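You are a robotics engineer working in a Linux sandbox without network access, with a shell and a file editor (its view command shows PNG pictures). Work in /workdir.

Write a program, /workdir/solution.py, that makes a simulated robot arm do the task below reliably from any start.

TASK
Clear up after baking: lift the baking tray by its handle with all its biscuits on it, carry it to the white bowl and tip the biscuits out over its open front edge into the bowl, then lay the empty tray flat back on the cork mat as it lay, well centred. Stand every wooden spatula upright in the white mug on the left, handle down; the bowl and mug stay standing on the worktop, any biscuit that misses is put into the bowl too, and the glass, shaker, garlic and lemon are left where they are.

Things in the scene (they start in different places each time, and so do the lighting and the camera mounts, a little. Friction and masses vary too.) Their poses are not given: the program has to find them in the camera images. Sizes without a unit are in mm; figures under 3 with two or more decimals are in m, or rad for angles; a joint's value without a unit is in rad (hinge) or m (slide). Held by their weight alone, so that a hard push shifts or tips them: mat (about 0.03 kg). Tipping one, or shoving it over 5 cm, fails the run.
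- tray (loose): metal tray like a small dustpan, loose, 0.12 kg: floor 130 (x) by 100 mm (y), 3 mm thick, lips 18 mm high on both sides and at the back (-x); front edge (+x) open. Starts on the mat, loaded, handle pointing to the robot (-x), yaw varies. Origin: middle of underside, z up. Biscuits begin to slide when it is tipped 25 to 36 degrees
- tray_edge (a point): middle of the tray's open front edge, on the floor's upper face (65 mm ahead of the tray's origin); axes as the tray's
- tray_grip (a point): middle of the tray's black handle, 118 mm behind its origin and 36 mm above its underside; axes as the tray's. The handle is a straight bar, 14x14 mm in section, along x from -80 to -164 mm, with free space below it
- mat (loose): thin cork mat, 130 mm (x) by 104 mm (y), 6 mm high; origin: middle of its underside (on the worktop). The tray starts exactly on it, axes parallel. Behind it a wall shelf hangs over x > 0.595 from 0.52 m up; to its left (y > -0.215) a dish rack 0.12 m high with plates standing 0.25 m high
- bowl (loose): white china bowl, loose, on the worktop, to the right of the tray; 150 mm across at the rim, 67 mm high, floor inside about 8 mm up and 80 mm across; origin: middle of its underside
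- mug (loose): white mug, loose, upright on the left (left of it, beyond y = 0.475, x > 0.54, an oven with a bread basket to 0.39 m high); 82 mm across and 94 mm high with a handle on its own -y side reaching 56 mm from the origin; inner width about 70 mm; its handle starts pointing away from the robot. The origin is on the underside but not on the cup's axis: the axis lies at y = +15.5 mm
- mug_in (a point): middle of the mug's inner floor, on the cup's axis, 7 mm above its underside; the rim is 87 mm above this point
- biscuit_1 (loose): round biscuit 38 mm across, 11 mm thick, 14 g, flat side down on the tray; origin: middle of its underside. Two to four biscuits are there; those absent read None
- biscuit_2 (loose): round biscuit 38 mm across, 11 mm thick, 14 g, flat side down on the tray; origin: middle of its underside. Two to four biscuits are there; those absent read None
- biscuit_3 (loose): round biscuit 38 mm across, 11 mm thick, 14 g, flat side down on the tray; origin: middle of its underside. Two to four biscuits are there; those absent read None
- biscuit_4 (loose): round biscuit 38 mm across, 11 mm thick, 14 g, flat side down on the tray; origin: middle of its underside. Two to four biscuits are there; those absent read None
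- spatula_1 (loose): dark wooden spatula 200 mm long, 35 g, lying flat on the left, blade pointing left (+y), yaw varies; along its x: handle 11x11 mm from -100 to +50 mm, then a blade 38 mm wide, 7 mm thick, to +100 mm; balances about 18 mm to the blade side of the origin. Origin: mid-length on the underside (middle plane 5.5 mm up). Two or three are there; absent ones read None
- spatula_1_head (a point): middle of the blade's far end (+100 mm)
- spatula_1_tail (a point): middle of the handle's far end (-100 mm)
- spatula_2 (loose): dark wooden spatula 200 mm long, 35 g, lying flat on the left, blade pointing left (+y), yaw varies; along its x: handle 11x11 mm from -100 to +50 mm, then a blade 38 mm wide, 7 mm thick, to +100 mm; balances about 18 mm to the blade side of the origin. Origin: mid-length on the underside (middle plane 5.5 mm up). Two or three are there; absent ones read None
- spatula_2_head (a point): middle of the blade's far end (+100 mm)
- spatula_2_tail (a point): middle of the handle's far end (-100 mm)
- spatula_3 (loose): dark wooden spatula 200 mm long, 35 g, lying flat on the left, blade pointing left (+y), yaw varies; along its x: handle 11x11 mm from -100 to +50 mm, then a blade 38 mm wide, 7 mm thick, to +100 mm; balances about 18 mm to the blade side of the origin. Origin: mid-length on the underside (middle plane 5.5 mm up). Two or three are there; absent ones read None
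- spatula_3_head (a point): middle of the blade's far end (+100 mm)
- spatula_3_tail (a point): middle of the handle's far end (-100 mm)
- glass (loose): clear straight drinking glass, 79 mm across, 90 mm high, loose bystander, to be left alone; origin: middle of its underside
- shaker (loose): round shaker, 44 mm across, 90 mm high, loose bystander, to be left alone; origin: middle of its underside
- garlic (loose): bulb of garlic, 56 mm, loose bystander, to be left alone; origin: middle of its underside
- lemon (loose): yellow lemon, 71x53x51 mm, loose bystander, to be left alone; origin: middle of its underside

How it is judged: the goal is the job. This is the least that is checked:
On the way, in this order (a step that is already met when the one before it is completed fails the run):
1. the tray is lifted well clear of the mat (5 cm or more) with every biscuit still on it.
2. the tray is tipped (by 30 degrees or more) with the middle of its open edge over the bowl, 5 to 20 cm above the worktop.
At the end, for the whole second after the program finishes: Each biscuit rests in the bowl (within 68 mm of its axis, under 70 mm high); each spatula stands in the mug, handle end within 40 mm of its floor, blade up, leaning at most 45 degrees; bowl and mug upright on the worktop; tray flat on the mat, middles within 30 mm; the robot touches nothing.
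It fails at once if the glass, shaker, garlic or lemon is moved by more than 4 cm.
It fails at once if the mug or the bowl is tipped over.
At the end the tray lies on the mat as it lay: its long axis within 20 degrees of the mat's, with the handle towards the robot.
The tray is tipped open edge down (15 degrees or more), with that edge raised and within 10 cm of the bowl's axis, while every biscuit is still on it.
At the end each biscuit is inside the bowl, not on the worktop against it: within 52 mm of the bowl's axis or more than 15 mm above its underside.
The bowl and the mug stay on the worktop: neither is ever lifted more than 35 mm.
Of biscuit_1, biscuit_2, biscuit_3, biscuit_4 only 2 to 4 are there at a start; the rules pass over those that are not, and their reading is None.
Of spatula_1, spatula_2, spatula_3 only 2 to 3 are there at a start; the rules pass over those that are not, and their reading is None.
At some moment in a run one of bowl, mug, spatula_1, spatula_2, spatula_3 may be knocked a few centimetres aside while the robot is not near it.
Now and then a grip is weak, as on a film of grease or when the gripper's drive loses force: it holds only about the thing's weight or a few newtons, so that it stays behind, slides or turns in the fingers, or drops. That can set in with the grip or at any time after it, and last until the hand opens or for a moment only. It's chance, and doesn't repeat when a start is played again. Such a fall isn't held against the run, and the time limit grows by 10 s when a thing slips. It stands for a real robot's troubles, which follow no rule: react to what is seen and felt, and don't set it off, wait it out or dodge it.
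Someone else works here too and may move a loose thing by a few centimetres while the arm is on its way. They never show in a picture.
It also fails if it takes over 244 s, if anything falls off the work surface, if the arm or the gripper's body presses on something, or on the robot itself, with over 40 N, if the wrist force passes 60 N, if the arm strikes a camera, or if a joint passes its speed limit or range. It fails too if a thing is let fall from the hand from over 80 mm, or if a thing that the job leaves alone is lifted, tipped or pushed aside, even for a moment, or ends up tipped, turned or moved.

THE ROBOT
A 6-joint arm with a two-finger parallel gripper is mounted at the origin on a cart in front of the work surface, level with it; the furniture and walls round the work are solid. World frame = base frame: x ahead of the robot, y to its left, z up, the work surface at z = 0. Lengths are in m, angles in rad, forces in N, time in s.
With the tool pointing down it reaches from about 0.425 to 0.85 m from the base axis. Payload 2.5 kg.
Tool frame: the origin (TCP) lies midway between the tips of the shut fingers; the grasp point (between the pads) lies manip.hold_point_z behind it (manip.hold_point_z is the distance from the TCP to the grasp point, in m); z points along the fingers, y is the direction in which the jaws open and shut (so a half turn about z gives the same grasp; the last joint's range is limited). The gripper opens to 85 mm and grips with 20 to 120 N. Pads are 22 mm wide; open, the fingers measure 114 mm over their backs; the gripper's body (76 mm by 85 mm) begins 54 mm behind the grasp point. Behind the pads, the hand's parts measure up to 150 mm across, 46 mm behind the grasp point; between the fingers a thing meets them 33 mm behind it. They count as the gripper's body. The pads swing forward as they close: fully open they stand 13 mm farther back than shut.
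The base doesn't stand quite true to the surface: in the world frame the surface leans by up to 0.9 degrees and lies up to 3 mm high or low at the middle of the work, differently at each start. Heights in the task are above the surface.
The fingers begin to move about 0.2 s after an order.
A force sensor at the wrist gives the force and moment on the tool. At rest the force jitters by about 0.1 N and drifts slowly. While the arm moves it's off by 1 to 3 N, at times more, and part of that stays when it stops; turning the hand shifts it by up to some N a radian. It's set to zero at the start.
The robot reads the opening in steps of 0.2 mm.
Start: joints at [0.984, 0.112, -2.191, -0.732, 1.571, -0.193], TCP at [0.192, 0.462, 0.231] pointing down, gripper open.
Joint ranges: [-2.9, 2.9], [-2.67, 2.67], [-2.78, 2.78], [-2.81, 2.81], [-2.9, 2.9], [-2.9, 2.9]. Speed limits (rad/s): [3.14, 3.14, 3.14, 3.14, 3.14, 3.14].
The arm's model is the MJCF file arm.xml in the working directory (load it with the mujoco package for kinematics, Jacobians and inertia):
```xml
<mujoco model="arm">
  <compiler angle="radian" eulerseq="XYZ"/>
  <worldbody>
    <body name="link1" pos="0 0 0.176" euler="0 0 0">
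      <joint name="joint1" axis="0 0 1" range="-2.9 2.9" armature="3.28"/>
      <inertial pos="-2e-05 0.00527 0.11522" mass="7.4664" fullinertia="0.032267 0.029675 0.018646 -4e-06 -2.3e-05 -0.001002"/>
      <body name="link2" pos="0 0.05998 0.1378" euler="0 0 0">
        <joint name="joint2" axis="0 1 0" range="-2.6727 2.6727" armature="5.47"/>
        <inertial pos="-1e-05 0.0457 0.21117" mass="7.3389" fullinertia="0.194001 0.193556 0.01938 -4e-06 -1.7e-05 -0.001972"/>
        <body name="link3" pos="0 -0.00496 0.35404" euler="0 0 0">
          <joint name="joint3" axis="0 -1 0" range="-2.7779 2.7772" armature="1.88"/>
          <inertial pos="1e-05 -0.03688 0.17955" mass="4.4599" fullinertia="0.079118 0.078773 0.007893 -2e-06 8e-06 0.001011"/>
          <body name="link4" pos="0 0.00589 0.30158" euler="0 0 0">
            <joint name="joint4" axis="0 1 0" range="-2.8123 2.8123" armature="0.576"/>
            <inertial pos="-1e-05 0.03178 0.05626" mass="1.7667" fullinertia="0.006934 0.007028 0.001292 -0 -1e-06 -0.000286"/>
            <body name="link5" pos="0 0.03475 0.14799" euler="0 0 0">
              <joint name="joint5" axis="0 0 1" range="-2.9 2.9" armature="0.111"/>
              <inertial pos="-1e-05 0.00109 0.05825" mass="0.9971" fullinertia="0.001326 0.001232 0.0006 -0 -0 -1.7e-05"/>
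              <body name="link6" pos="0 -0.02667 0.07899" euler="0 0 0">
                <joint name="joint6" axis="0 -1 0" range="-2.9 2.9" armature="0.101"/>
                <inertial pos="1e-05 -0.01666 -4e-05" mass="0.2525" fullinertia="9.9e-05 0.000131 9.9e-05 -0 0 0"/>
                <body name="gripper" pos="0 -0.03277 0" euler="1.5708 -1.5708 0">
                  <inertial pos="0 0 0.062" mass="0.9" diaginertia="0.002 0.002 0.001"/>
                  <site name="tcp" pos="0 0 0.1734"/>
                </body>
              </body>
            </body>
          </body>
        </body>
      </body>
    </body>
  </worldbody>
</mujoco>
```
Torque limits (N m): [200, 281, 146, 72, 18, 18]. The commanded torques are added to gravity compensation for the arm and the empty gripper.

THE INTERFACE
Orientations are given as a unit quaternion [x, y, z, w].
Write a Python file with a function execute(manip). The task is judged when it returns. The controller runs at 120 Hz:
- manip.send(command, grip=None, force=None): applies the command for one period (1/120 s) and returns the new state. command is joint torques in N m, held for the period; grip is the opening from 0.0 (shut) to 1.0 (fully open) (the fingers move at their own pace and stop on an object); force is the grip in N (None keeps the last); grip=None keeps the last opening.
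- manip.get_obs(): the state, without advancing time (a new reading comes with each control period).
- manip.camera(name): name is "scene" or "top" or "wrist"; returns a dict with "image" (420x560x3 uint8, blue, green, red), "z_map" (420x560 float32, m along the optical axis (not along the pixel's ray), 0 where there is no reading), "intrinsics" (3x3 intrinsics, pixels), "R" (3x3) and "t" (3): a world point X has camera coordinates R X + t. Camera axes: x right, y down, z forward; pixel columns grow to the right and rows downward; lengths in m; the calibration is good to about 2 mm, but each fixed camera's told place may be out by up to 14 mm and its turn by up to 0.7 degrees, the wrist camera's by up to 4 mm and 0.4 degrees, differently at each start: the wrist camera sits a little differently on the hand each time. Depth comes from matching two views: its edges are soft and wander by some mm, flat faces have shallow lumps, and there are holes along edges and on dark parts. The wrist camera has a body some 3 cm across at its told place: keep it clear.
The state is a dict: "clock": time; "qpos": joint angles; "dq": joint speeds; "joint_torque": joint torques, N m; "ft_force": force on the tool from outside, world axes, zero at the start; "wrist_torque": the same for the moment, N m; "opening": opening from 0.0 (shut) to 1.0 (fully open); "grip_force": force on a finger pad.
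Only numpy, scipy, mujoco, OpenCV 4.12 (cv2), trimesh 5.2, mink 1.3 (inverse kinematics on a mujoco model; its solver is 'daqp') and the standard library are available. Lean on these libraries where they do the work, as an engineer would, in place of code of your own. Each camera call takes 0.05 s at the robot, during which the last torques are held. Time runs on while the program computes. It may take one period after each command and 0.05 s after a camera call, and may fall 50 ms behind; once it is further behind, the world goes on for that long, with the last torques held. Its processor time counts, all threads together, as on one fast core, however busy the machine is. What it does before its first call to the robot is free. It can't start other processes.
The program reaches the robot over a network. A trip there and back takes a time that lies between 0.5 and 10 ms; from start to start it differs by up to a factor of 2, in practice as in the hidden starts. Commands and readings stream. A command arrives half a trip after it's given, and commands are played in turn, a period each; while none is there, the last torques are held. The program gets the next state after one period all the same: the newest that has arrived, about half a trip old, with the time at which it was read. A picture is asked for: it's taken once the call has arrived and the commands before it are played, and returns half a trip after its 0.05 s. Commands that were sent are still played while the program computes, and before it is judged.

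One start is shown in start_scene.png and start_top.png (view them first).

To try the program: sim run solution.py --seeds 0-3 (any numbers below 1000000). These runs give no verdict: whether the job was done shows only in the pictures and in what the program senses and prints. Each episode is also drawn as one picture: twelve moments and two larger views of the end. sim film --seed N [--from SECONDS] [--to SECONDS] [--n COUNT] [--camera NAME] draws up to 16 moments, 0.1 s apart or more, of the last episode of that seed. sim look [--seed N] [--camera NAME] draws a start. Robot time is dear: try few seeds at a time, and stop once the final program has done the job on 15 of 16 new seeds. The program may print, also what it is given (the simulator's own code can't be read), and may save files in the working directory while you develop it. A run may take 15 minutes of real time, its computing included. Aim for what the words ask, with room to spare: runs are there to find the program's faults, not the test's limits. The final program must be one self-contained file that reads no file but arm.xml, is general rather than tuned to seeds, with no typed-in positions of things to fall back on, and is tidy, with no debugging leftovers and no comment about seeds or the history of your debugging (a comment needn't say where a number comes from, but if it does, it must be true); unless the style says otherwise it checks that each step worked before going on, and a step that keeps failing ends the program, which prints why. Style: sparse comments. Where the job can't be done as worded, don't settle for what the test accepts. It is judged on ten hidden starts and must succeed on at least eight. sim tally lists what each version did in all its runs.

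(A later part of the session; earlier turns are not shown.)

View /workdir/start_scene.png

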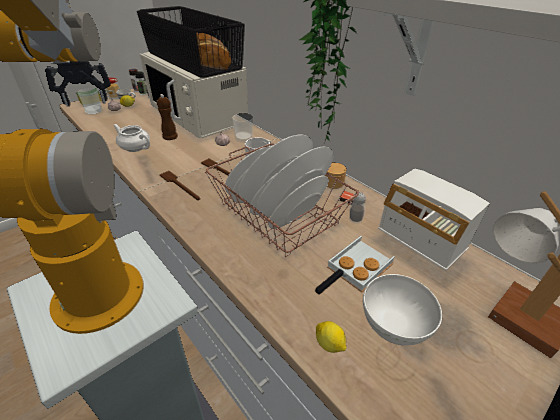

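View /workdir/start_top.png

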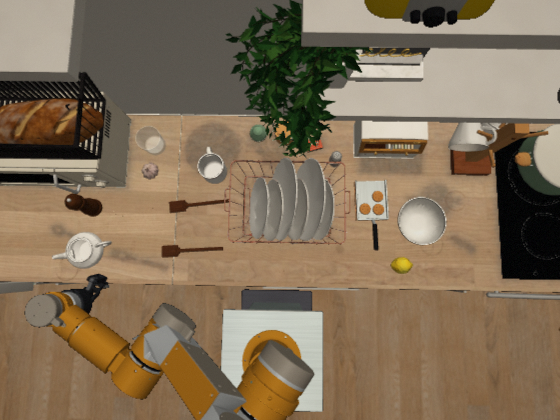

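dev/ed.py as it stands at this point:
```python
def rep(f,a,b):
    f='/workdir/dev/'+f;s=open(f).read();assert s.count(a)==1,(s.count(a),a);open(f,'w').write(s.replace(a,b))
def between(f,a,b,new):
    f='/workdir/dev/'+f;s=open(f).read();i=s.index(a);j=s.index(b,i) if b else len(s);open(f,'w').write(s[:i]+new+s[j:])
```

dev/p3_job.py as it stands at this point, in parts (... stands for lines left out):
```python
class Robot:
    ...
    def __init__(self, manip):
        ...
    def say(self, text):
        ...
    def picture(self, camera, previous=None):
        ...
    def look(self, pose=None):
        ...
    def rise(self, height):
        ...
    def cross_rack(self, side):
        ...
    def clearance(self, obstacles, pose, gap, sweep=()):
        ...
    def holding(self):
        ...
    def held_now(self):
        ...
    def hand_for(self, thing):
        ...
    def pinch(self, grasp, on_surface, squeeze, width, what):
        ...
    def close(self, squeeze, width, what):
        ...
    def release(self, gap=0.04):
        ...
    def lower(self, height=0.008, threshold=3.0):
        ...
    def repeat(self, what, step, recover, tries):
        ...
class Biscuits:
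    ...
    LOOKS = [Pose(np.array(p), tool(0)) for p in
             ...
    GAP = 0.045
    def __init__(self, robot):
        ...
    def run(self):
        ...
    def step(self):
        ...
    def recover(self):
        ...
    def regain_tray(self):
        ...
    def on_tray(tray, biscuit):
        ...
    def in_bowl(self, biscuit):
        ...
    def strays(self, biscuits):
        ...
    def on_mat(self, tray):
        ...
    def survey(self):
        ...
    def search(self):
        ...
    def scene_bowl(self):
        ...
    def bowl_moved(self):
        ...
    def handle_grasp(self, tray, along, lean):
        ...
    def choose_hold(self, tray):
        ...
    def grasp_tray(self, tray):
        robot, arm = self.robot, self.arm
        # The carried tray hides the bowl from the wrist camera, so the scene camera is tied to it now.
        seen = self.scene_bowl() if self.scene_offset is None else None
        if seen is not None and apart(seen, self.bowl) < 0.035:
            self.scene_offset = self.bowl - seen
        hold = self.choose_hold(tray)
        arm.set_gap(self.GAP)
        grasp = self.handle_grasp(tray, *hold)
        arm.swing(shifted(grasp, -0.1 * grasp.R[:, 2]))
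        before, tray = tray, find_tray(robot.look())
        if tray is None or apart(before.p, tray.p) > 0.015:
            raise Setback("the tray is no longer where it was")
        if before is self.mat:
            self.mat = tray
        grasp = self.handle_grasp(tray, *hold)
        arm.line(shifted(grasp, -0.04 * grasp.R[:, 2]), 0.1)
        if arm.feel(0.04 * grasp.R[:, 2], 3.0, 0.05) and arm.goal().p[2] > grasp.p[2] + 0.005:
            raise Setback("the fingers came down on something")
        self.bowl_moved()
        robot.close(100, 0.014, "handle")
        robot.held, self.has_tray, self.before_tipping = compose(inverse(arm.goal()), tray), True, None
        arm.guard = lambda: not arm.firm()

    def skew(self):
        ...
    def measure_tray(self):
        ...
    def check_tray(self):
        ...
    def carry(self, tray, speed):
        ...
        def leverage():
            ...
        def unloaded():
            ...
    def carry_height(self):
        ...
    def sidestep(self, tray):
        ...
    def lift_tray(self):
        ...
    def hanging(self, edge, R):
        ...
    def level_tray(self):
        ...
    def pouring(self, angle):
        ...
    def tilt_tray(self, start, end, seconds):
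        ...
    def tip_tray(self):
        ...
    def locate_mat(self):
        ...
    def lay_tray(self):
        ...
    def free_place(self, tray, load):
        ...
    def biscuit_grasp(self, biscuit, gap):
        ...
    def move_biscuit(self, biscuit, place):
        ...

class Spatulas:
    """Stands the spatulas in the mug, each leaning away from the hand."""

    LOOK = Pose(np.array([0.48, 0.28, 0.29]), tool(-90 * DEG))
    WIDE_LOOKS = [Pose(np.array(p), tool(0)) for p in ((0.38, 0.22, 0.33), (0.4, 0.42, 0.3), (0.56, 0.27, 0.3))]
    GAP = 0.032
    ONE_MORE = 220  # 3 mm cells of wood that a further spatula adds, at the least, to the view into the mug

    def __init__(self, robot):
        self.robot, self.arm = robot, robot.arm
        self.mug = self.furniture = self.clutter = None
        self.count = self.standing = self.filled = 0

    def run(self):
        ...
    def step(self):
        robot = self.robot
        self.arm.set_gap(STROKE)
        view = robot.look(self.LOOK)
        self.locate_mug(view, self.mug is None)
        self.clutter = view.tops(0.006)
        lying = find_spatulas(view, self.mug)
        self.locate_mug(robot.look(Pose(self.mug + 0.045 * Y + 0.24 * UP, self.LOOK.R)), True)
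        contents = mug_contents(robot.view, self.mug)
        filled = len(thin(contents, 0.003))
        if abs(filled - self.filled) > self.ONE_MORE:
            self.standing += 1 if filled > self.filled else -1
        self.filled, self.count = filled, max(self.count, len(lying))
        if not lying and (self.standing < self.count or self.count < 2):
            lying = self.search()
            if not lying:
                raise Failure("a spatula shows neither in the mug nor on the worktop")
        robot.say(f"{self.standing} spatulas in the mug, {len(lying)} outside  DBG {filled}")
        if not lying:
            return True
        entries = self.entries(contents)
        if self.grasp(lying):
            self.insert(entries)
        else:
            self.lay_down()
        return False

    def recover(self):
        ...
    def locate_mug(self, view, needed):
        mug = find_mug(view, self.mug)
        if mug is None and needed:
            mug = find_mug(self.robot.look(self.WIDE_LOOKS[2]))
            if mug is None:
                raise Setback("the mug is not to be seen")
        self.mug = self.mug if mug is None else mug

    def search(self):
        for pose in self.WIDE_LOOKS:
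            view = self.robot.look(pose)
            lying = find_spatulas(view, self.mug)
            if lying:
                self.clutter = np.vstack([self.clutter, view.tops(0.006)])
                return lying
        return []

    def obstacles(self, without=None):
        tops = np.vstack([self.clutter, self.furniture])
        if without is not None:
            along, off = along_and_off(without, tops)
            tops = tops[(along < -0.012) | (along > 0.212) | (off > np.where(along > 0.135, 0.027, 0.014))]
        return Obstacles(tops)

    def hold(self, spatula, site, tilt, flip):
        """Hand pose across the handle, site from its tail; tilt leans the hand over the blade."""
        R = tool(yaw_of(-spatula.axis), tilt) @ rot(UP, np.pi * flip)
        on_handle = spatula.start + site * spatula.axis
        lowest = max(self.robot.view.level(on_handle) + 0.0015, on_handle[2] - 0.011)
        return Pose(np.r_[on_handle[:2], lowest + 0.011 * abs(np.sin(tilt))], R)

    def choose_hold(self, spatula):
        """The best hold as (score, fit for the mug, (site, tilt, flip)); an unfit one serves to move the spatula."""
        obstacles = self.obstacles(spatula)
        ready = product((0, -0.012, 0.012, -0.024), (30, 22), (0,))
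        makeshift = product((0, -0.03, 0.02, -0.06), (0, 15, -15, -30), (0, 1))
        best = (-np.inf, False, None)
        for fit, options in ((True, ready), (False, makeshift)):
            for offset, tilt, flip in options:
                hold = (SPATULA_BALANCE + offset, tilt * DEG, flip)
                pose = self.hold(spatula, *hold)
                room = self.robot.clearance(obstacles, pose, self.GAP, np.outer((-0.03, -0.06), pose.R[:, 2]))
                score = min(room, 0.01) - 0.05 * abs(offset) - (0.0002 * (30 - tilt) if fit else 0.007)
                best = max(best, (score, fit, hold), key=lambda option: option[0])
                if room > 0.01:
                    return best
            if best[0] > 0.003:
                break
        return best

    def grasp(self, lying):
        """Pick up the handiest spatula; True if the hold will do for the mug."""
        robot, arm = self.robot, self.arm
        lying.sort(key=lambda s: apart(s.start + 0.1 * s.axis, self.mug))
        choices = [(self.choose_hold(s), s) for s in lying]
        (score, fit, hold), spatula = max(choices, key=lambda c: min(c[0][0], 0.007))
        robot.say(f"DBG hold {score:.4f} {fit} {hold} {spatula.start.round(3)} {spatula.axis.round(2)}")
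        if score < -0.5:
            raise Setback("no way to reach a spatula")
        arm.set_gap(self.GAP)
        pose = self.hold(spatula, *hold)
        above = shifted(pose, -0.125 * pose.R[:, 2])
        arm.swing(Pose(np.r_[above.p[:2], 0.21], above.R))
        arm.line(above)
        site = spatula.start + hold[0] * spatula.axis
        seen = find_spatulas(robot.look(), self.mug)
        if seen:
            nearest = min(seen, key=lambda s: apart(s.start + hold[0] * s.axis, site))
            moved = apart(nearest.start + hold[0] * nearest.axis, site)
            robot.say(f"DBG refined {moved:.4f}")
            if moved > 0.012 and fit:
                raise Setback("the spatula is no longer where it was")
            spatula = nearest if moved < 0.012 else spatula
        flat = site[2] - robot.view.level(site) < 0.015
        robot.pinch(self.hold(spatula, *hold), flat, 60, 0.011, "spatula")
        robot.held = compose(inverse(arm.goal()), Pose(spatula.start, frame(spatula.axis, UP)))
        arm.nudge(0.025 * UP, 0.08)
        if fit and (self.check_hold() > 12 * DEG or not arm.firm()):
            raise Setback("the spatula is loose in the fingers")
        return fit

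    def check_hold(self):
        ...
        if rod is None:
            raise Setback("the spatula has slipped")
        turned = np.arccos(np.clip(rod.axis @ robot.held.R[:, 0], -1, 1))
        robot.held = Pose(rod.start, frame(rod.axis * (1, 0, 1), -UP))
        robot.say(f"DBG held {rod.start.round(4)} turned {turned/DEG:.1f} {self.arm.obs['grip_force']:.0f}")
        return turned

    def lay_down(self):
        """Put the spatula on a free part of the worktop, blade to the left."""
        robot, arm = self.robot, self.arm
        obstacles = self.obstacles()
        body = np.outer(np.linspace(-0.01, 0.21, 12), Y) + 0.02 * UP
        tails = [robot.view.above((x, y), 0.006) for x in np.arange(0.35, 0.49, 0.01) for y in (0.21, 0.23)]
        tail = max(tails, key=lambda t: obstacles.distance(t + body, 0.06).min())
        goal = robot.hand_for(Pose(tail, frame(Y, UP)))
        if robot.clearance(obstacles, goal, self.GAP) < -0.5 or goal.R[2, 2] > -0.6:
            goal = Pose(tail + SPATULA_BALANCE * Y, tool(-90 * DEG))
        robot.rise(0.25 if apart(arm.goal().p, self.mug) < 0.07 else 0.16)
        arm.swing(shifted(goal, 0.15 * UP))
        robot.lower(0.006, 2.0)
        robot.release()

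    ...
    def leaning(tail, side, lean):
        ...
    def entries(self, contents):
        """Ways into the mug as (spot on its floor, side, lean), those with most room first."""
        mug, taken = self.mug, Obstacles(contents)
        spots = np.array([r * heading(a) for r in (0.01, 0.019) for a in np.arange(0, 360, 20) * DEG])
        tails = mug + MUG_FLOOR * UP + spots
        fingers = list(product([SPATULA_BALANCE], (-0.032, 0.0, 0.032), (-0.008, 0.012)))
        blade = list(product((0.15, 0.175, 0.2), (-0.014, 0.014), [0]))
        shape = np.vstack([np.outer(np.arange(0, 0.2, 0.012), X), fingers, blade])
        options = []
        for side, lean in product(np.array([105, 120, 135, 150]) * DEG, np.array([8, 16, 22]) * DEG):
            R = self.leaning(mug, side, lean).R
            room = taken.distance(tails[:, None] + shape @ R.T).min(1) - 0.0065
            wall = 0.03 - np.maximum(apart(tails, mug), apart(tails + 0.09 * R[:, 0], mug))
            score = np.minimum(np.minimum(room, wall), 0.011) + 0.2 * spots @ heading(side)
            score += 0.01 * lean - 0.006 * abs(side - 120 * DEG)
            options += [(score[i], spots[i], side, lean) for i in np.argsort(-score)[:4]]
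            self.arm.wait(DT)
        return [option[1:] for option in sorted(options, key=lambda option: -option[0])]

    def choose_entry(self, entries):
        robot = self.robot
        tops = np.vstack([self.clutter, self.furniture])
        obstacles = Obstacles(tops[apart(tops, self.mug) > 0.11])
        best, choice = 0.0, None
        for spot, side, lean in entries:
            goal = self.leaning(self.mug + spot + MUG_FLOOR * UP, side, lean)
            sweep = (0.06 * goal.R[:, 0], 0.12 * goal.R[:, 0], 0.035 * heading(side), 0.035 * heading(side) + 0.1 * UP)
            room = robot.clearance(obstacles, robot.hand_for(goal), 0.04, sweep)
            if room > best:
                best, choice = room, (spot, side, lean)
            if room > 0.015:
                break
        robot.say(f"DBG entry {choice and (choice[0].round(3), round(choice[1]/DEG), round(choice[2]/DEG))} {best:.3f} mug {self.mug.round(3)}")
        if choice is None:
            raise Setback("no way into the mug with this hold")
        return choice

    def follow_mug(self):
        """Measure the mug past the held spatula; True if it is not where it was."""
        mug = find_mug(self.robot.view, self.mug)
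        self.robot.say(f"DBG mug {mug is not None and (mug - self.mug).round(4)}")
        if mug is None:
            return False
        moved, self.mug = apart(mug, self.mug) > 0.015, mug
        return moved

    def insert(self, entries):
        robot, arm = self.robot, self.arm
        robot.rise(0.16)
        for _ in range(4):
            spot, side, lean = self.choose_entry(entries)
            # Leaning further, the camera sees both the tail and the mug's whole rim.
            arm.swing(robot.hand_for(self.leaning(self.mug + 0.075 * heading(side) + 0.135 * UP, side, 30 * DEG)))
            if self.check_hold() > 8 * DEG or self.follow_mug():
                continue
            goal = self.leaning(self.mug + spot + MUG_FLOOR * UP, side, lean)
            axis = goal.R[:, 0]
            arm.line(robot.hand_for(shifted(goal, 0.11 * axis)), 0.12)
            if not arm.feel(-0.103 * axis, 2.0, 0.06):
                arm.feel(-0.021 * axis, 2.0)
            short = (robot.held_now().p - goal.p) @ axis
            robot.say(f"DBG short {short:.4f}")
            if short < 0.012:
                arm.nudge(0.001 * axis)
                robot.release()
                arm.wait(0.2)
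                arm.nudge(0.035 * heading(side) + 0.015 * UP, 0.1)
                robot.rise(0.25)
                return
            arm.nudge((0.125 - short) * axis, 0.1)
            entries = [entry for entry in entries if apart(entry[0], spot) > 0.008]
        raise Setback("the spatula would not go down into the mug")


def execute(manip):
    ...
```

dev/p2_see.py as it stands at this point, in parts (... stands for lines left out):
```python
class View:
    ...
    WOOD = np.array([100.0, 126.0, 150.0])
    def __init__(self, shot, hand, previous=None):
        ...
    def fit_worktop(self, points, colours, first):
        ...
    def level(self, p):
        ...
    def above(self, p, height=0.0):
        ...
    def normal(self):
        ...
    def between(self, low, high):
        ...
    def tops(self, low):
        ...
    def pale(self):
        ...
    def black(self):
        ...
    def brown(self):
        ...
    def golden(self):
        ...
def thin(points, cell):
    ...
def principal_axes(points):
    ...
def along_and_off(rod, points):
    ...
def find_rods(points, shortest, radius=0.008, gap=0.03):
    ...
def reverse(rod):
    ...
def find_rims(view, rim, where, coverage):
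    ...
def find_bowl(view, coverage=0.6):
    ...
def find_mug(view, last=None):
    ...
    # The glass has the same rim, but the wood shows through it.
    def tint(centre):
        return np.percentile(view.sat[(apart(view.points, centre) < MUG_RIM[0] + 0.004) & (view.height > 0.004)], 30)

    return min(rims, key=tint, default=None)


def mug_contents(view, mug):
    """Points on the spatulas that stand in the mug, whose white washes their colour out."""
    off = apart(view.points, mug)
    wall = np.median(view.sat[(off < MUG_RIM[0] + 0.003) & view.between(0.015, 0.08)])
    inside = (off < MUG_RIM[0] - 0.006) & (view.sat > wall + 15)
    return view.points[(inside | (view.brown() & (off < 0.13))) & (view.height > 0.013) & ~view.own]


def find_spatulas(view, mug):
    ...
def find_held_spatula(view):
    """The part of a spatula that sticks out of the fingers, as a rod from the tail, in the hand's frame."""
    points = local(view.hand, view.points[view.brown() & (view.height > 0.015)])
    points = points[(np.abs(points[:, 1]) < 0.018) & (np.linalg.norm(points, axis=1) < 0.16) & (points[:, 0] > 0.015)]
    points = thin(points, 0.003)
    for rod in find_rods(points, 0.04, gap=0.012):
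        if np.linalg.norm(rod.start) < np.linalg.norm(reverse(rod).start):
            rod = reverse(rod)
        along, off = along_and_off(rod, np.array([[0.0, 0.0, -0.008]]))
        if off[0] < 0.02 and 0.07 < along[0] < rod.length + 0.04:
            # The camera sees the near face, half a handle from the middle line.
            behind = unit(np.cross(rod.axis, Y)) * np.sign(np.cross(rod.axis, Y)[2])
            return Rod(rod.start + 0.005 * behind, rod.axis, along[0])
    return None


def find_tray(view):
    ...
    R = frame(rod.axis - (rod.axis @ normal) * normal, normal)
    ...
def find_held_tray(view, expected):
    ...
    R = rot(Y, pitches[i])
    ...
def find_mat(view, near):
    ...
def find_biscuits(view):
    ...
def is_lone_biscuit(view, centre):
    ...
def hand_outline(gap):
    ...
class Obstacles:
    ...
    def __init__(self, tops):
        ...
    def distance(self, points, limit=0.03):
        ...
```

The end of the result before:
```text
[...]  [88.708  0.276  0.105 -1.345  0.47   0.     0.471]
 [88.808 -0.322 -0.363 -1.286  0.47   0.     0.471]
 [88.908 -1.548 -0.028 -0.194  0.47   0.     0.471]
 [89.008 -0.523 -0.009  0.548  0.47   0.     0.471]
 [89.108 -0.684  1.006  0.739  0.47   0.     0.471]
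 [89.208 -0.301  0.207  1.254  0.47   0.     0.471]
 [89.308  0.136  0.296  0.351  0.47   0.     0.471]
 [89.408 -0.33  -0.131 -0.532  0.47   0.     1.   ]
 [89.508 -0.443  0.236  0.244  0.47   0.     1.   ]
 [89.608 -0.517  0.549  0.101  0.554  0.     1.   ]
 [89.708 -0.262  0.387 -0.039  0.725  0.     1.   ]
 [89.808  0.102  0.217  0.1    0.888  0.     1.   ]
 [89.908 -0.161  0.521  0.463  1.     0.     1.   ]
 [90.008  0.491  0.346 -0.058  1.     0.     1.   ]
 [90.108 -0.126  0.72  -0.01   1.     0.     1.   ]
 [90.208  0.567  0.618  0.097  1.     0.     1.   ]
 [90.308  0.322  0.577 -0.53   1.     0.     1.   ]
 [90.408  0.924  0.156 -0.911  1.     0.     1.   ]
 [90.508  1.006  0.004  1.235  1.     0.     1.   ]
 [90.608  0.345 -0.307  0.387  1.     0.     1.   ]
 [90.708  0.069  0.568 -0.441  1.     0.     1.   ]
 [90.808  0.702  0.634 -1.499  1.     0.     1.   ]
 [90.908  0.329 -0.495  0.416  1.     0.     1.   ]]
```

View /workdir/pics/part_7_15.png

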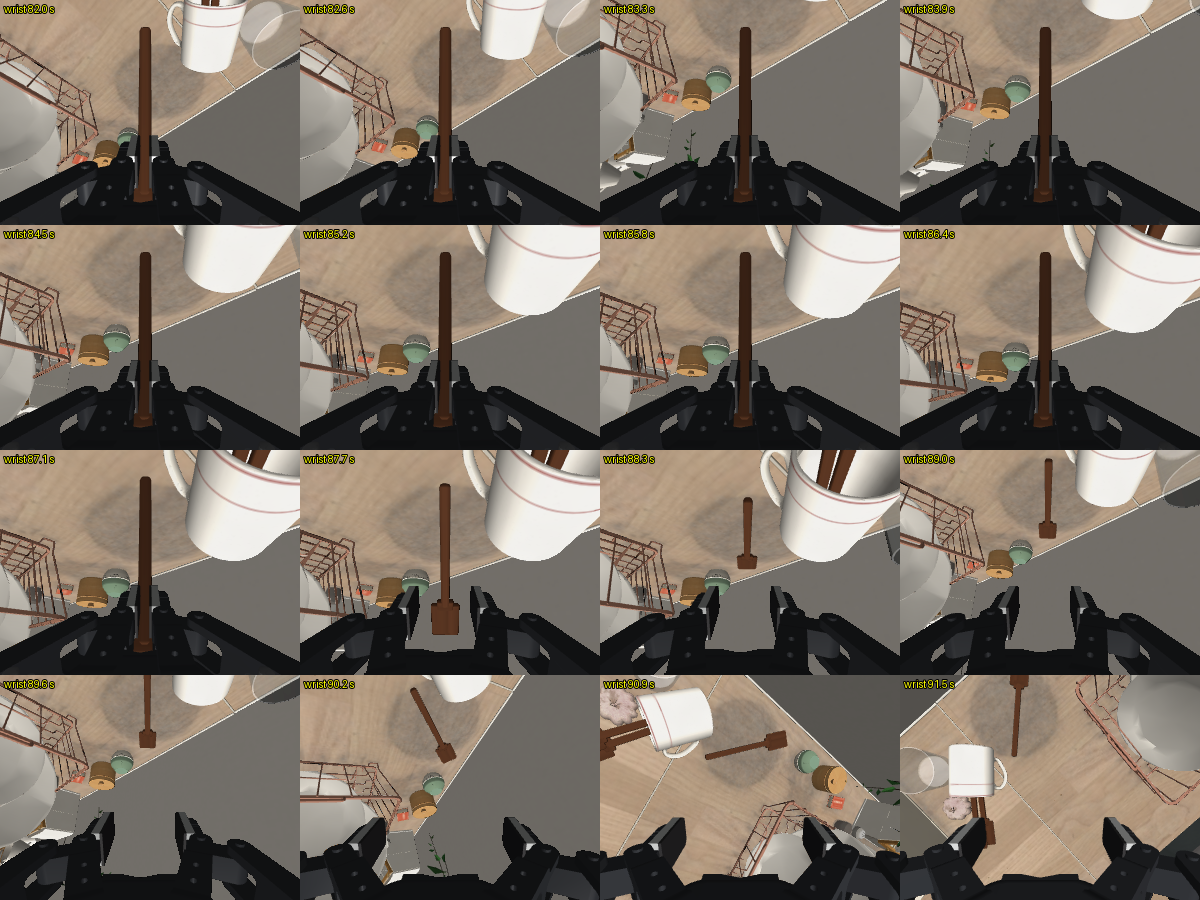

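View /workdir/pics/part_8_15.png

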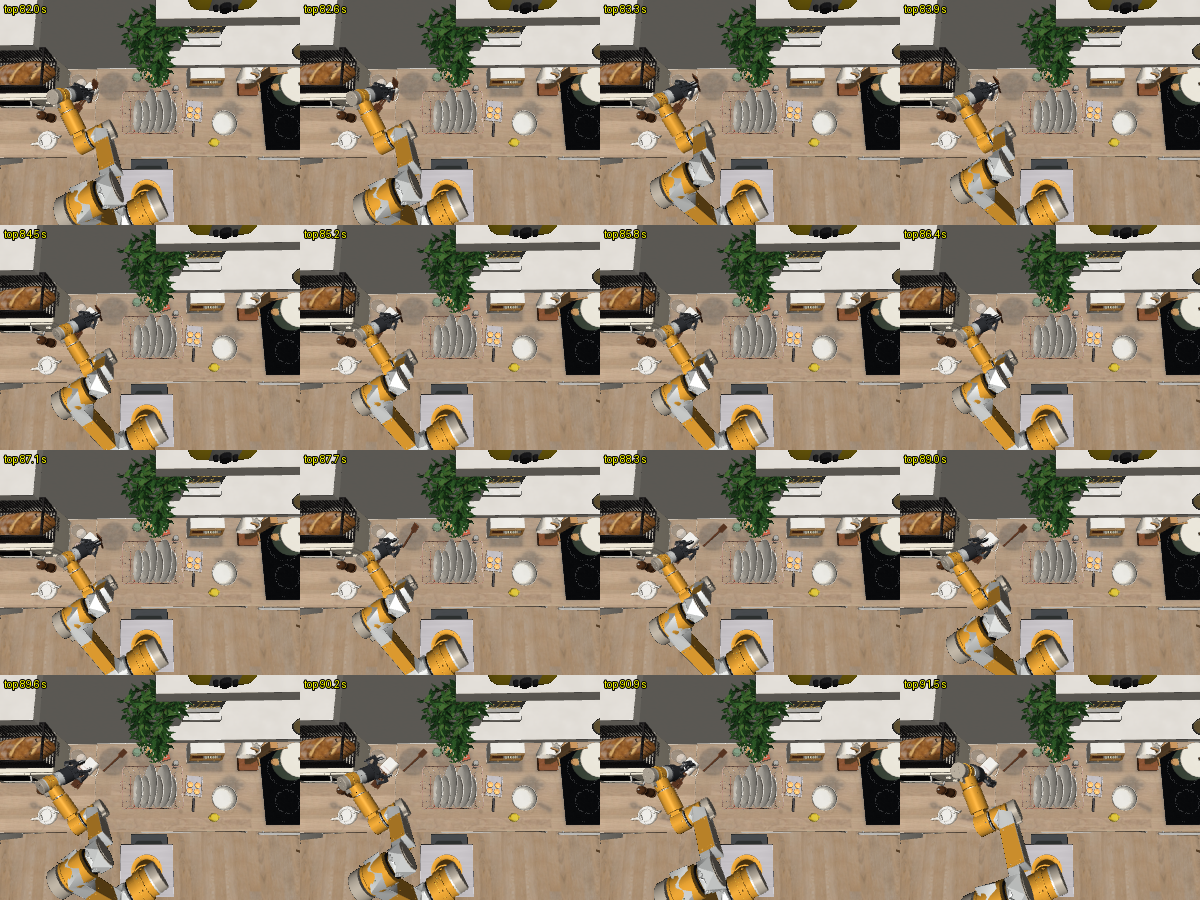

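```bash
cd /workdir; sim film --seed 15 --from 77.5 --to 82 --n 16 --camera wrist
```

View /workdir/pics/part_9_15.png

```text
picture: /workdir/pics/part_9_15.png
```

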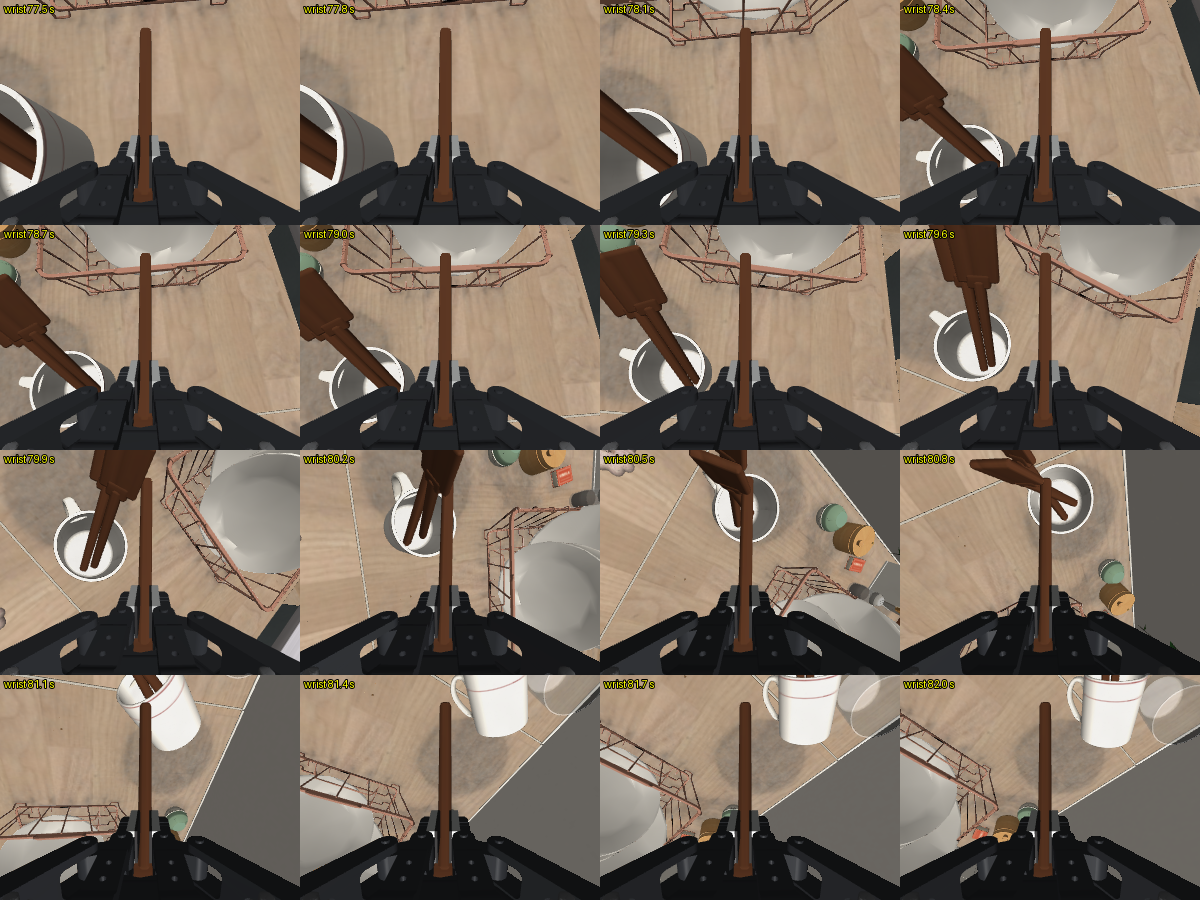

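```bash
cd /workdir/dev; python - <<'E'
from ed import *
between('p3_job.py',"        self.clutter = view.tops(0.006)\n","        if abs(filled",'''        lying = find_spatulas(view, self.mug)
        self.locate_mug(robot.look(Pose(self.mug + 0.045 * Y + 0.245 * UP, self.LOOK.R)), True)
        self.clutter = np.vstack([view.tops(0.006), robot.view.tops(0.05), self.furniture])
        contents = mug_contents(robot.view, self.mug)
        for spatula in lying:
            contents = without(spatula, contents)
        filled = len(thin(contents, 0.003))
''')
between('p3_job.py',"    def obstacles(self","    def hold(self","")
rep('p2_see.py',"def mug_contents","""def without(spatula, points):
    along, off = along_and_off(spatula, points)
    return points[(along < -0.012) | (along > 0.212) | (off > np.where(along > 0.135, 0.027, 0.014))]


def mug_contents""")
rep('p2_see.py',"Rod(rod.start + 0.005 * behind, rod.axis, along[0])","Rod(rod.start + 0.005 * behind + 0.003 * rod.axis, rod.axis, along[0])")
rep('p3_job.py',"obstacles = self.obstacles(spatula)","obstacles = Obstacles(without(spatula, self.clutter))")
rep('p3_job.py',"""                room = self.robot.clearance(obstacles, pose, self.GAP, np.outer((-0.03, -0.06), pose.R[:, 2]))
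                score""","""                sweep = np.outer((-0.03, -0.06, -0.09, -0.125), pose.R[:, 2])
                room = self.robot.clearance(obstacles, pose, self.GAP, sweep)
                score""")
rep('p3_job.py',"np.r_[above.p[:2], 0.21]","np.r_[above.p[:2], 0.23]")
rep('p3_job.py',"""        arm.set_gap(self.GAP)
        pose = self.hold(""","""        self.clutter = without(spatula, self.clutter)
        arm.set_gap(self.GAP)
        pose = self.hold(""")
rep('p3_job.py',"        obstacles = self.obstacles()\n","        obstacles = Obstacles(self.clutter)\n")
rep('p3_job.py',"""        robot.rise(0.25 if apart(arm.goal().p, self.mug) < 0.07 else 0.16)
        arm.swing(shifted(goal, 0.15 * UP))
""","""        if apart(arm.goal().p, self.mug) < 0.06:
            robot.rise(0.25)
        self.lift_clear()
        self.carry_to(shifted(goal, 0.15 * UP))
""")
rep('p3_job.py',"""        tops = np.vstack([self.clutter, self.furniture])
        obstacles = Obstacles(tops[apart(tops, self.mug) > 0.11])
""","""        obstacles = Obstacles(self.clutter[apart(self.clutter, self.mug) > 0.11])
""")
rep('p3_job.py',"    def lay_down(self):",'''    def room_along(self, obstacles, poses):
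        held = self.robot.held
        outline = np.vstack([hand_outline(0.011), held.p + self.SHAPE @ held.R.T])
        self.arm.wait(DT)
        return obstacles.distance(np.vstack([pose.p + outline @ pose.R.T for pose in poses]), 0.04).min()

    def lift_clear(self):
        """Rise slantwise if need be: a tail may lie under the rack's rim."""
        here, obstacles = self.arm.goal(), Obstacles(self.clutter[self.clutter[:, 2] > 0.04])
        if here.p[2] > 0.15:
            return
        lifts = [(0.16 - here.p[2]) * UP + aside for aside in (0 * X, 0.05 * Y, -0.04 * X, 0.04 * (Y - X), -0.04 * Y)]
        rooms = [self.room_along(obstacles, [shifted(here, s * lift) for s in (0.4, 0.55, 0.7, 0.85, 1)]) for lift in lifts]
        self.robot.say(f"DBG lift {np.round(rooms, 3)}")
        self.arm.nudge(lifts[np.argmax(np.minimum(rooms, 0.025))], 0.15)

    def carry_to(self, goal):
        """Swing to goal, bowing the path so that the tail misses the spatulas in the mug."""
        arm, obstacles = self.arm, Obstacles(self.clutter)
        start, end = arm.q, arm.ik(goal)
        halfway = arm.fk((start + end) / 2)
        best, route = -1.0, [start, end]
        for back, up in ((0, 0), (0.05, 0), (0.1, 0), (0.1, 0.04), (0.05, 0.08), (0, 0.12), (0.1, 0.12)):
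            try:
                knots = [start, arm.ik(shifted(halfway, up * UP - back * X), (start + end) / 2), end]
            except Unreachable:
                continue
            path = CubicSpline((0, 0.5, 1), knots)(np.linspace(0.1, 0.9, 24))
            room = self.room_along(obstacles, [arm.fk(q) for q in path])
            if room > best + 0.003 and min(np.hypot(*arm.forearm(q)[0, :2]) for q in path) > 0.19:
                best, route = room, knots
                dbg = (back, up)
            if best > 0.03:
                break
        self.robot.say(f"DBG route {best:.3f} {best>-1 and dbg}")
        arm.follow(route, 0.5)

    def lay_down(self):''')
rep('p3_job.py',"    ONE_MORE =","    SHAPE = np.vstack([np.outer(np.arange(0, 0.2, 0.012), X), list(product((0.15, 0.175, 0.2), (-0.014, 0.014), [0]))])\n    ONE_MORE =")
rep('p3_job.py',"""        blade = list(product((0.15, 0.175, 0.2), (-0.014, 0.014), [0]))
        shape = np.vstack([np.outer(np.arange(0, 0.2, 0.012), X), fingers, blade])
""","""        shape = np.vstack([self.SHAPE, fingers])
""")
rep('p3_job.py',"""        robot.rise(0.16)
        for _ in range(4):""","""        self.lift_clear()
        for _ in range(4):""")
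rep('p3_job.py',"arm.swing(robot.hand_for(self.leaning(self.mug + 0.075 * heading(side) + 0.135 * UP, side, 30 * DEG)))","self.carry_to(robot.hand_for(self.leaning(self.mug + 0.075 * heading(side) + 0.135 * UP, side, 30 * DEG)))")
rep('p3_job.py',"""        if mug is None:
            return False
        moved""","""        if mug is None:
            raise Setback("the mug is not to be seen")
        moved""")
rep('p3_job.py',"arm.feel(-0.021 * axis, 2.0)","arm.feel(-0.022 * axis, 2.0)")
E
sed -n '/^class Spatulas/,$p' p3_job.py
```

```text
class Spatulas:
    """Stands the spatulas in the mug, each leaning away from the hand."""

    LOOK = Pose(np.array([0.48, 0.28, 0.29]), tool(-90 * DEG))
    WIDE_LOOKS = [Pose(np.array(p), tool(0)) for p in ((0.38, 0.22, 0.33), (0.4, 0.42, 0.3), (0.56, 0.27, 0.3))]
    GAP = 0.032
    SHAPE = np.vstack([np.outer(np.arange(0, 0.2, 0.012), X), list(product((0.15, 0.175, 0.2), (-0.014, 0.014), [0]))])
    ONE_MORE = 220  # 3 mm cells of wood that a further spatula adds, at the least, to the view into the mug

    def __init__(self, robot):
        self.robot, self.arm = robot, robot.arm
        self.mug = self.furniture = self.clutter = None
        self.count = self.standing = self.filled = 0

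    def run(self):
        self.furniture = self.robot.look().tops(0.105)
        self.robot.repeat("stand the spatulas in the mug", self.step, self.recover, 12)

    def step(self):
        robot = self.robot
        self.arm.set_gap(STROKE)
        view = robot.look(self.LOOK)
        self.locate_mug(view, self.mug is None)
        lying = find_spatulas(view, self.mug)
        self.locate_mug(robot.look(Pose(self.mug + 0.045 * Y + 0.245 * UP, self.LOOK.R)), True)
        self.clutter = np.vstack([view.tops(0.006), robot.view.tops(0.05), self.furniture])
        contents = mug_contents(robot.view, self.mug)
        for spatula in lying:
            contents = without(spatula, contents)
        filled = len(thin(contents, 0.003))
        if abs(filled - self.filled) > self.ONE_MORE:
            self.standing += 1 if filled > self.filled else -1
        self.filled, self.count = filled, max(self.count, len(lying))
        if not lying and (self.standing < self.count or self.count < 2):
            lying = self.search()
            if not lying:
                raise Failure("a spatula shows neither in the mug nor on the worktop")
        robot.say(f"{self.standing} spatulas in the mug, {len(lying)} outside  DBG {filled}")
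        if not lying:
            return True
        entries = self.entries(contents)
        if self.grasp(lying):
            self.insert(entries)
        else:
            self.lay_down()
        return False

    def recover(self):
        if self.robot.holding() and self.arm.goal().p[2] > 0.06:
            self.lay_down()
        else:
            self.robot.lower()
            self.robot.release()

    def locate_mug(self, view, needed):
        mug = find_mug(view, self.mug)
        if mug is None and needed:
            mug = find_mug(self.robot.look(self.WIDE_LOOKS[2]))
            if mug is None:
                raise Setback("the mug is not to be seen")
        self.mug = self.mug if mug is None else mug

    def search(self):
        for pose in self.WIDE_LOOKS:
            view = self.robot.look(pose)
            lying = find_spatulas(view, self.mug)
            if lying:
                self.clutter = np.vstack([self.clutter, view.tops(0.006)])
                return lying
        return []

    def hold(self, spatula, site, tilt, flip):
        """Hand pose across the handle, site from its tail; tilt leans the hand over the blade."""
        R = tool(yaw_of(-spatula.axis), tilt) @ rot(UP, np.pi * flip)
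        on_handle = spatula.start + site * spatula.axis
        lowest = max(self.robot.view.level(on_handle) + 0.0015, on_handle[2] - 0.011)
        return Pose(np.r_[on_handle[:2], lowest + 0.011 * abs(np.sin(tilt))], R)

    def choose_hold(self, spatula):
        """The best hold as (score, fit for the mug, (site, tilt, flip)); an unfit one serves to move the spatula."""
        obstacles = Obstacles(without(spatula, self.clutter))
        ready = product((0, -0.012, 0.012, -0.024), (30, 22), (0,))
        makeshift = product((0, -0.03, 0.02, -0.06), (0, 15, -15, -30), (0, 1))
        best = (-np.inf, False, None)
        for fit, options in ((True, ready), (False, makeshift)):
            for offset, tilt, flip in options:
                hold = (SPATULA_BALANCE + offset, tilt * DEG, flip)
                pose = self.hold(spatula, *hold)
                sweep = np.outer((-0.03, -0.06, -0.09, -0.125), pose.R[:, 2])
                room = self.robot.clearance(obstacles, pose, self.GAP, sweep)
                score = min(room, 0.01) - 0.05 * abs(offset) - (0.0002 * (30 - tilt) if fit else 0.007)
                best = max(best, (score, fit, hold), key=lambda option: option[0])
                if room > 0.01:
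                    return best
            if best[0] > 0.003:
                break
        return best

    def grasp(self, lying):
        """Pick up the handiest spatula; True if the hold will do for the mug."""
        robot, arm = self.robot, self.arm
        lying.sort(key=lambda s: apart(s.start + 0.1 * s.axis, self.mug))
        choices = [(self.choose_hold(s), s) for s in lying]
        (score, fit, hold), spatula = max(choices, key=lambda c: min(c[0][0], 0.007))
        robot.say(f"DBG hold {score:.4f} {fit} {hold} {spatula.start.round(3)} {spatula.axis.round(2)}")
        if score < -0.5:
            raise Setback("no way to reach a spatula")
        self.clutter = without(spatula, self.clutter)
        arm.set_gap(self.GAP)
        pose = self.hold(spatula, *hold)
        above = shifted(pose, -0.125 * pose.R[:, 2])
        arm.swing(Pose(np.r_[above.p[:2], 0.23], above.R))
        arm.line(above)
        site = spatula.start + hold[0] * spatula.axis
        seen = find_spatulas(robot.look(), self.mug)
        if seen:
            nearest = min(seen, key=lambda s: apart(s.start + hold[0] * s.axis, site))
            moved = apart(nearest.start + hold[0] * nearest.axis, site)
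            robot.say(f"DBG refined {moved:.4f}")
            if moved > 0.012 and fit:
                raise Setback("the spatula is no longer where it was")
            spatula = nearest if moved < 0.012 else spatula
        flat = site[2] - robot.view.level(site) < 0.015
        robot.pinch(self.hold(spatula, *hold), flat, 60, 0.011, "spatula")
        robot.held = compose(inverse(arm.goal()), Pose(spatula.start, frame(spatula.axis, UP)))
        arm.nudge(0.025 * UP, 0.08)
        if fit and (self.check_hold() > 12 * DEG or not arm.firm()):
            raise Setback("the spatula is loose in the fingers")
        return fit

    def check_hold(self):
        """Measure the spatula in the fingers again; returns how far it has turned."""
        robot = self.robot
        rod = find_held_spatula(robot.look()) if robot.holding() else None
        if rod is None:
            raise Setback("the spatula has slipped")
        turned = np.arccos(np.clip(rod.axis @ robot.held.R[:, 0], -1, 1))
        robot.held = Pose(rod.start, frame(rod.axis * (1, 0, 1), -UP))
        robot.say(f"DBG held {rod.start.round(4)} turned {turned/DEG:.1f} {self.arm.obs['grip_force']:.0f}")
        return turned

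    def room_along(self, obstacles, poses):
        held = self.robot.held
        outline = np.vstack([hand_outline(0.011), held.p + self.SHAPE @ held.R.T])
        self.arm.wait(DT)
        return obstacles.distance(np.vstack([pose.p + outline @ pose.R.T for pose in poses]), 0.04).min()

    def lift_clear(self):
        """Rise slantwise if need be: a tail may lie under the rack's rim."""
        here, obstacles = self.arm.goal(), Obstacles(self.clutter[self.clutter[:, 2] > 0.04])
        if here.p[2] > 0.15:
            return
        lifts = [(0.16 - here.p[2]) * UP + aside for aside in (0 * X, 0.05 * Y, -0.04 * X, 0.04 * (Y - X), -0.04 * Y)]
        rooms = [self.room_along(obstacles, [shifted(here, s * lift) for s in (0.4, 0.55, 0.7, 0.85, 1)]) for lift in lifts]
        self.robot.say(f"DBG lift {np.round(rooms, 3)}")
        self.arm.nudge(lifts[np.argmax(np.minimum(rooms, 0.025))], 0.15)

    def carry_to(self, goal):
        """Swing to goal, bowing the path so that the tail misses the spatulas in the mug."""
        arm, obstacles = self.arm, Obstacles(self.clutter)
        start, end = arm.q, arm.ik(goal)
        halfway = arm.fk((start + end) / 2)
        best, route = -1.0, [start, end]
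        for back, up in ((0, 0), (0.05, 0), (0.1, 0), (0.1, 0.04), (0.05, 0.08), (0, 0.12), (0.1, 0.12)):
            try:
                knots = [start, arm.ik(shifted(halfway, up * UP - back * X), (start + end) / 2), end]
            except Unreachable:
                continue
            path = CubicSpline((0, 0.5, 1), knots)(np.linspace(0.1, 0.9, 24))
            room = self.room_along(obstacles, [arm.fk(q) for q in path])
            if room > best + 0.003 and min(np.hypot(*arm.forearm(q)[0, :2]) for q in path) > 0.19:
                best, route = room, knots
                dbg = (back, up)
            if best > 0.03:
                break
        self.robot.say(f"DBG route {best:.3f} {best>-1 and dbg}")
        arm.follow(route, 0.5)

    def lay_down(self):
        """Put the spatula on a free part of the worktop, blade to the left."""
        robot, arm = self.robot, self.arm
        obstacles = Obstacles(self.clutter)
        body = np.outer(np.linspace(-0.01, 0.21, 12), Y) + 0.02 * UP
        tails = [robot.view.above((x, y), 0.006) for x in np.arange(0.35, 0.49, 0.01) for y in (0.21, 0.23)]
        tail = max(tails, key=lambda t: obstacles.distance(t + body, 0.06).min())
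        goal = robot.hand_for(Pose(tail, frame(Y, UP)))
        if robot.clearance(obstacles, goal, self.GAP) < -0.5 or goal.R[2, 2] > -0.6:
            goal = Pose(tail + SPATULA_BALANCE * Y, tool(-90 * DEG))
        if apart(arm.goal().p, self.mug) < 0.06:
            robot.rise(0.25)
        self.lift_clear()
        self.carry_to(shifted(goal, 0.15 * UP))
        robot.lower(0.006, 2.0)
        robot.release()

    @staticmethod
    def leaning(tail, side, lean):
        """Pose of a spatula on its tail, leaning away from the hand, which is towards side."""
        return Pose(tail, frame(np.cos(lean) * UP - np.sin(lean) * heading(side), heading(side)))

    def entries(self, contents):
        """Ways into the mug as (spot on its floor, side, lean), those with most room first."""
        mug, taken = self.mug, Obstacles(contents)
        spots = np.array([r * heading(a) for r in (0.01, 0.019) for a in np.arange(0, 360, 20) * DEG])
        tails = mug + MUG_FLOOR * UP + spots
        fingers = list(product([SPATULA_BALANCE], (-0.032, 0.0, 0.032), (-0.008, 0.012)))
        shape = np.vstack([self.SHAPE, fingers])
        options = []
        for side, lean in product(np.array([105, 120, 135, 150]) * DEG, np.array([8, 16, 22]) * DEG):
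            R = self.leaning(mug, side, lean).R
            room = taken.distance(tails[:, None] + shape @ R.T).min(1) - 0.0065
            wall = 0.03 - np.maximum(apart(tails, mug), apart(tails + 0.09 * R[:, 0], mug))
            score = np.minimum(np.minimum(room, wall), 0.011) + 0.2 * spots @ heading(side)
            score += 0.01 * lean - 0.006 * abs(side - 120 * DEG)
            options += [(score[i], spots[i], side, lean) for i in np.argsort(-score)[:4]]
            self.arm.wait(DT)
        return [option[1:] for option in sorted(options, key=lambda option: -option[0])]

    def choose_entry(self, entries):
        robot = self.robot
        obstacles = Obstacles(self.clutter[apart(self.clutter, self.mug) > 0.11])
        best, choice = 0.0, None
        for spot, side, lean in entries:
            goal = self.leaning(self.mug + spot + MUG_FLOOR * UP, side, lean)
            sweep = (0.06 * goal.R[:, 0], 0.12 * goal.R[:, 0], 0.035 * heading(side), 0.035 * heading(side) + 0.1 * UP)
            room = robot.clearance(obstacles, robot.hand_for(goal), 0.04, sweep)
            if room > best:
                best, choice = room, (spot, side, lean)
            if room > 0.015:
                break
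        robot.say(f"DBG entry {choice and (choice[0].round(3), round(choice[1]/DEG), round(choice[2]/DEG))} {best:.3f} mug {self.mug.round(3)}")
        if choice is None:
            raise Setback("no way into the mug with this hold")
        return choice

    def follow_mug(self):
        """Measure the mug past the held spatula; True if it is not where it was."""
        mug = find_mug(self.robot.view, self.mug)
        self.robot.say(f"DBG mug {mug is not None and (mug - self.mug).round(4)}")
        if mug is None:
            raise Setback("the mug is not to be seen")
        moved, self.mug = apart(mug, self.mug) > 0.015, mug
        return moved

    def insert(self, entries):
        robot, arm = self.robot, self.arm
        self.lift_clear()
        for _ in range(4):
            spot, side, lean = self.choose_entry(entries)
            # Leaning further, the camera sees both the tail and the mug's whole rim.
            self.carry_to(robot.hand_for(self.leaning(self.mug + 0.075 * heading(side) + 0.135 * UP, side, 30 * DEG)))
            if self.check_hold() > 8 * DEG or self.follow_mug():
                continue
            goal = self.leaning(self.mug + spot + MUG_FLOOR * UP, side, lean)
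            axis = goal.R[:, 0]
            arm.line(robot.hand_for(shifted(goal, 0.11 * axis)), 0.12)
            if not arm.feel(-0.103 * axis, 2.0, 0.06):
                arm.feel(-0.022 * axis, 2.0)
            short = (robot.held_now().p - goal.p) @ axis
            robot.say(f"DBG short {short:.4f}")
            if short < 0.012:
                arm.nudge(0.001 * axis)
                robot.release()
                arm.wait(0.2)
                arm.nudge(0.035 * heading(side) + 0.015 * UP, 0.1)
                robot.rise(0.25)
                return
            arm.nudge((0.125 - short) * axis, 0.1)
            entries = [entry for entry in entries if apart(entry[0], spot) > 0.008]
        raise Setback("the spatula would not go down into the mug")


def execute(manip):
    robot = Robot(manip)
    try:
        robot.cross_rack(-1)
        Biscuits(robot).run()
        robot.cross_rack(1)
        Spatulas(robot).run()
        robot.say("done")
    except Failure as reason:
        robot.say(f"stopped: {reason}")
    robot.arm.wait(0.3)
```

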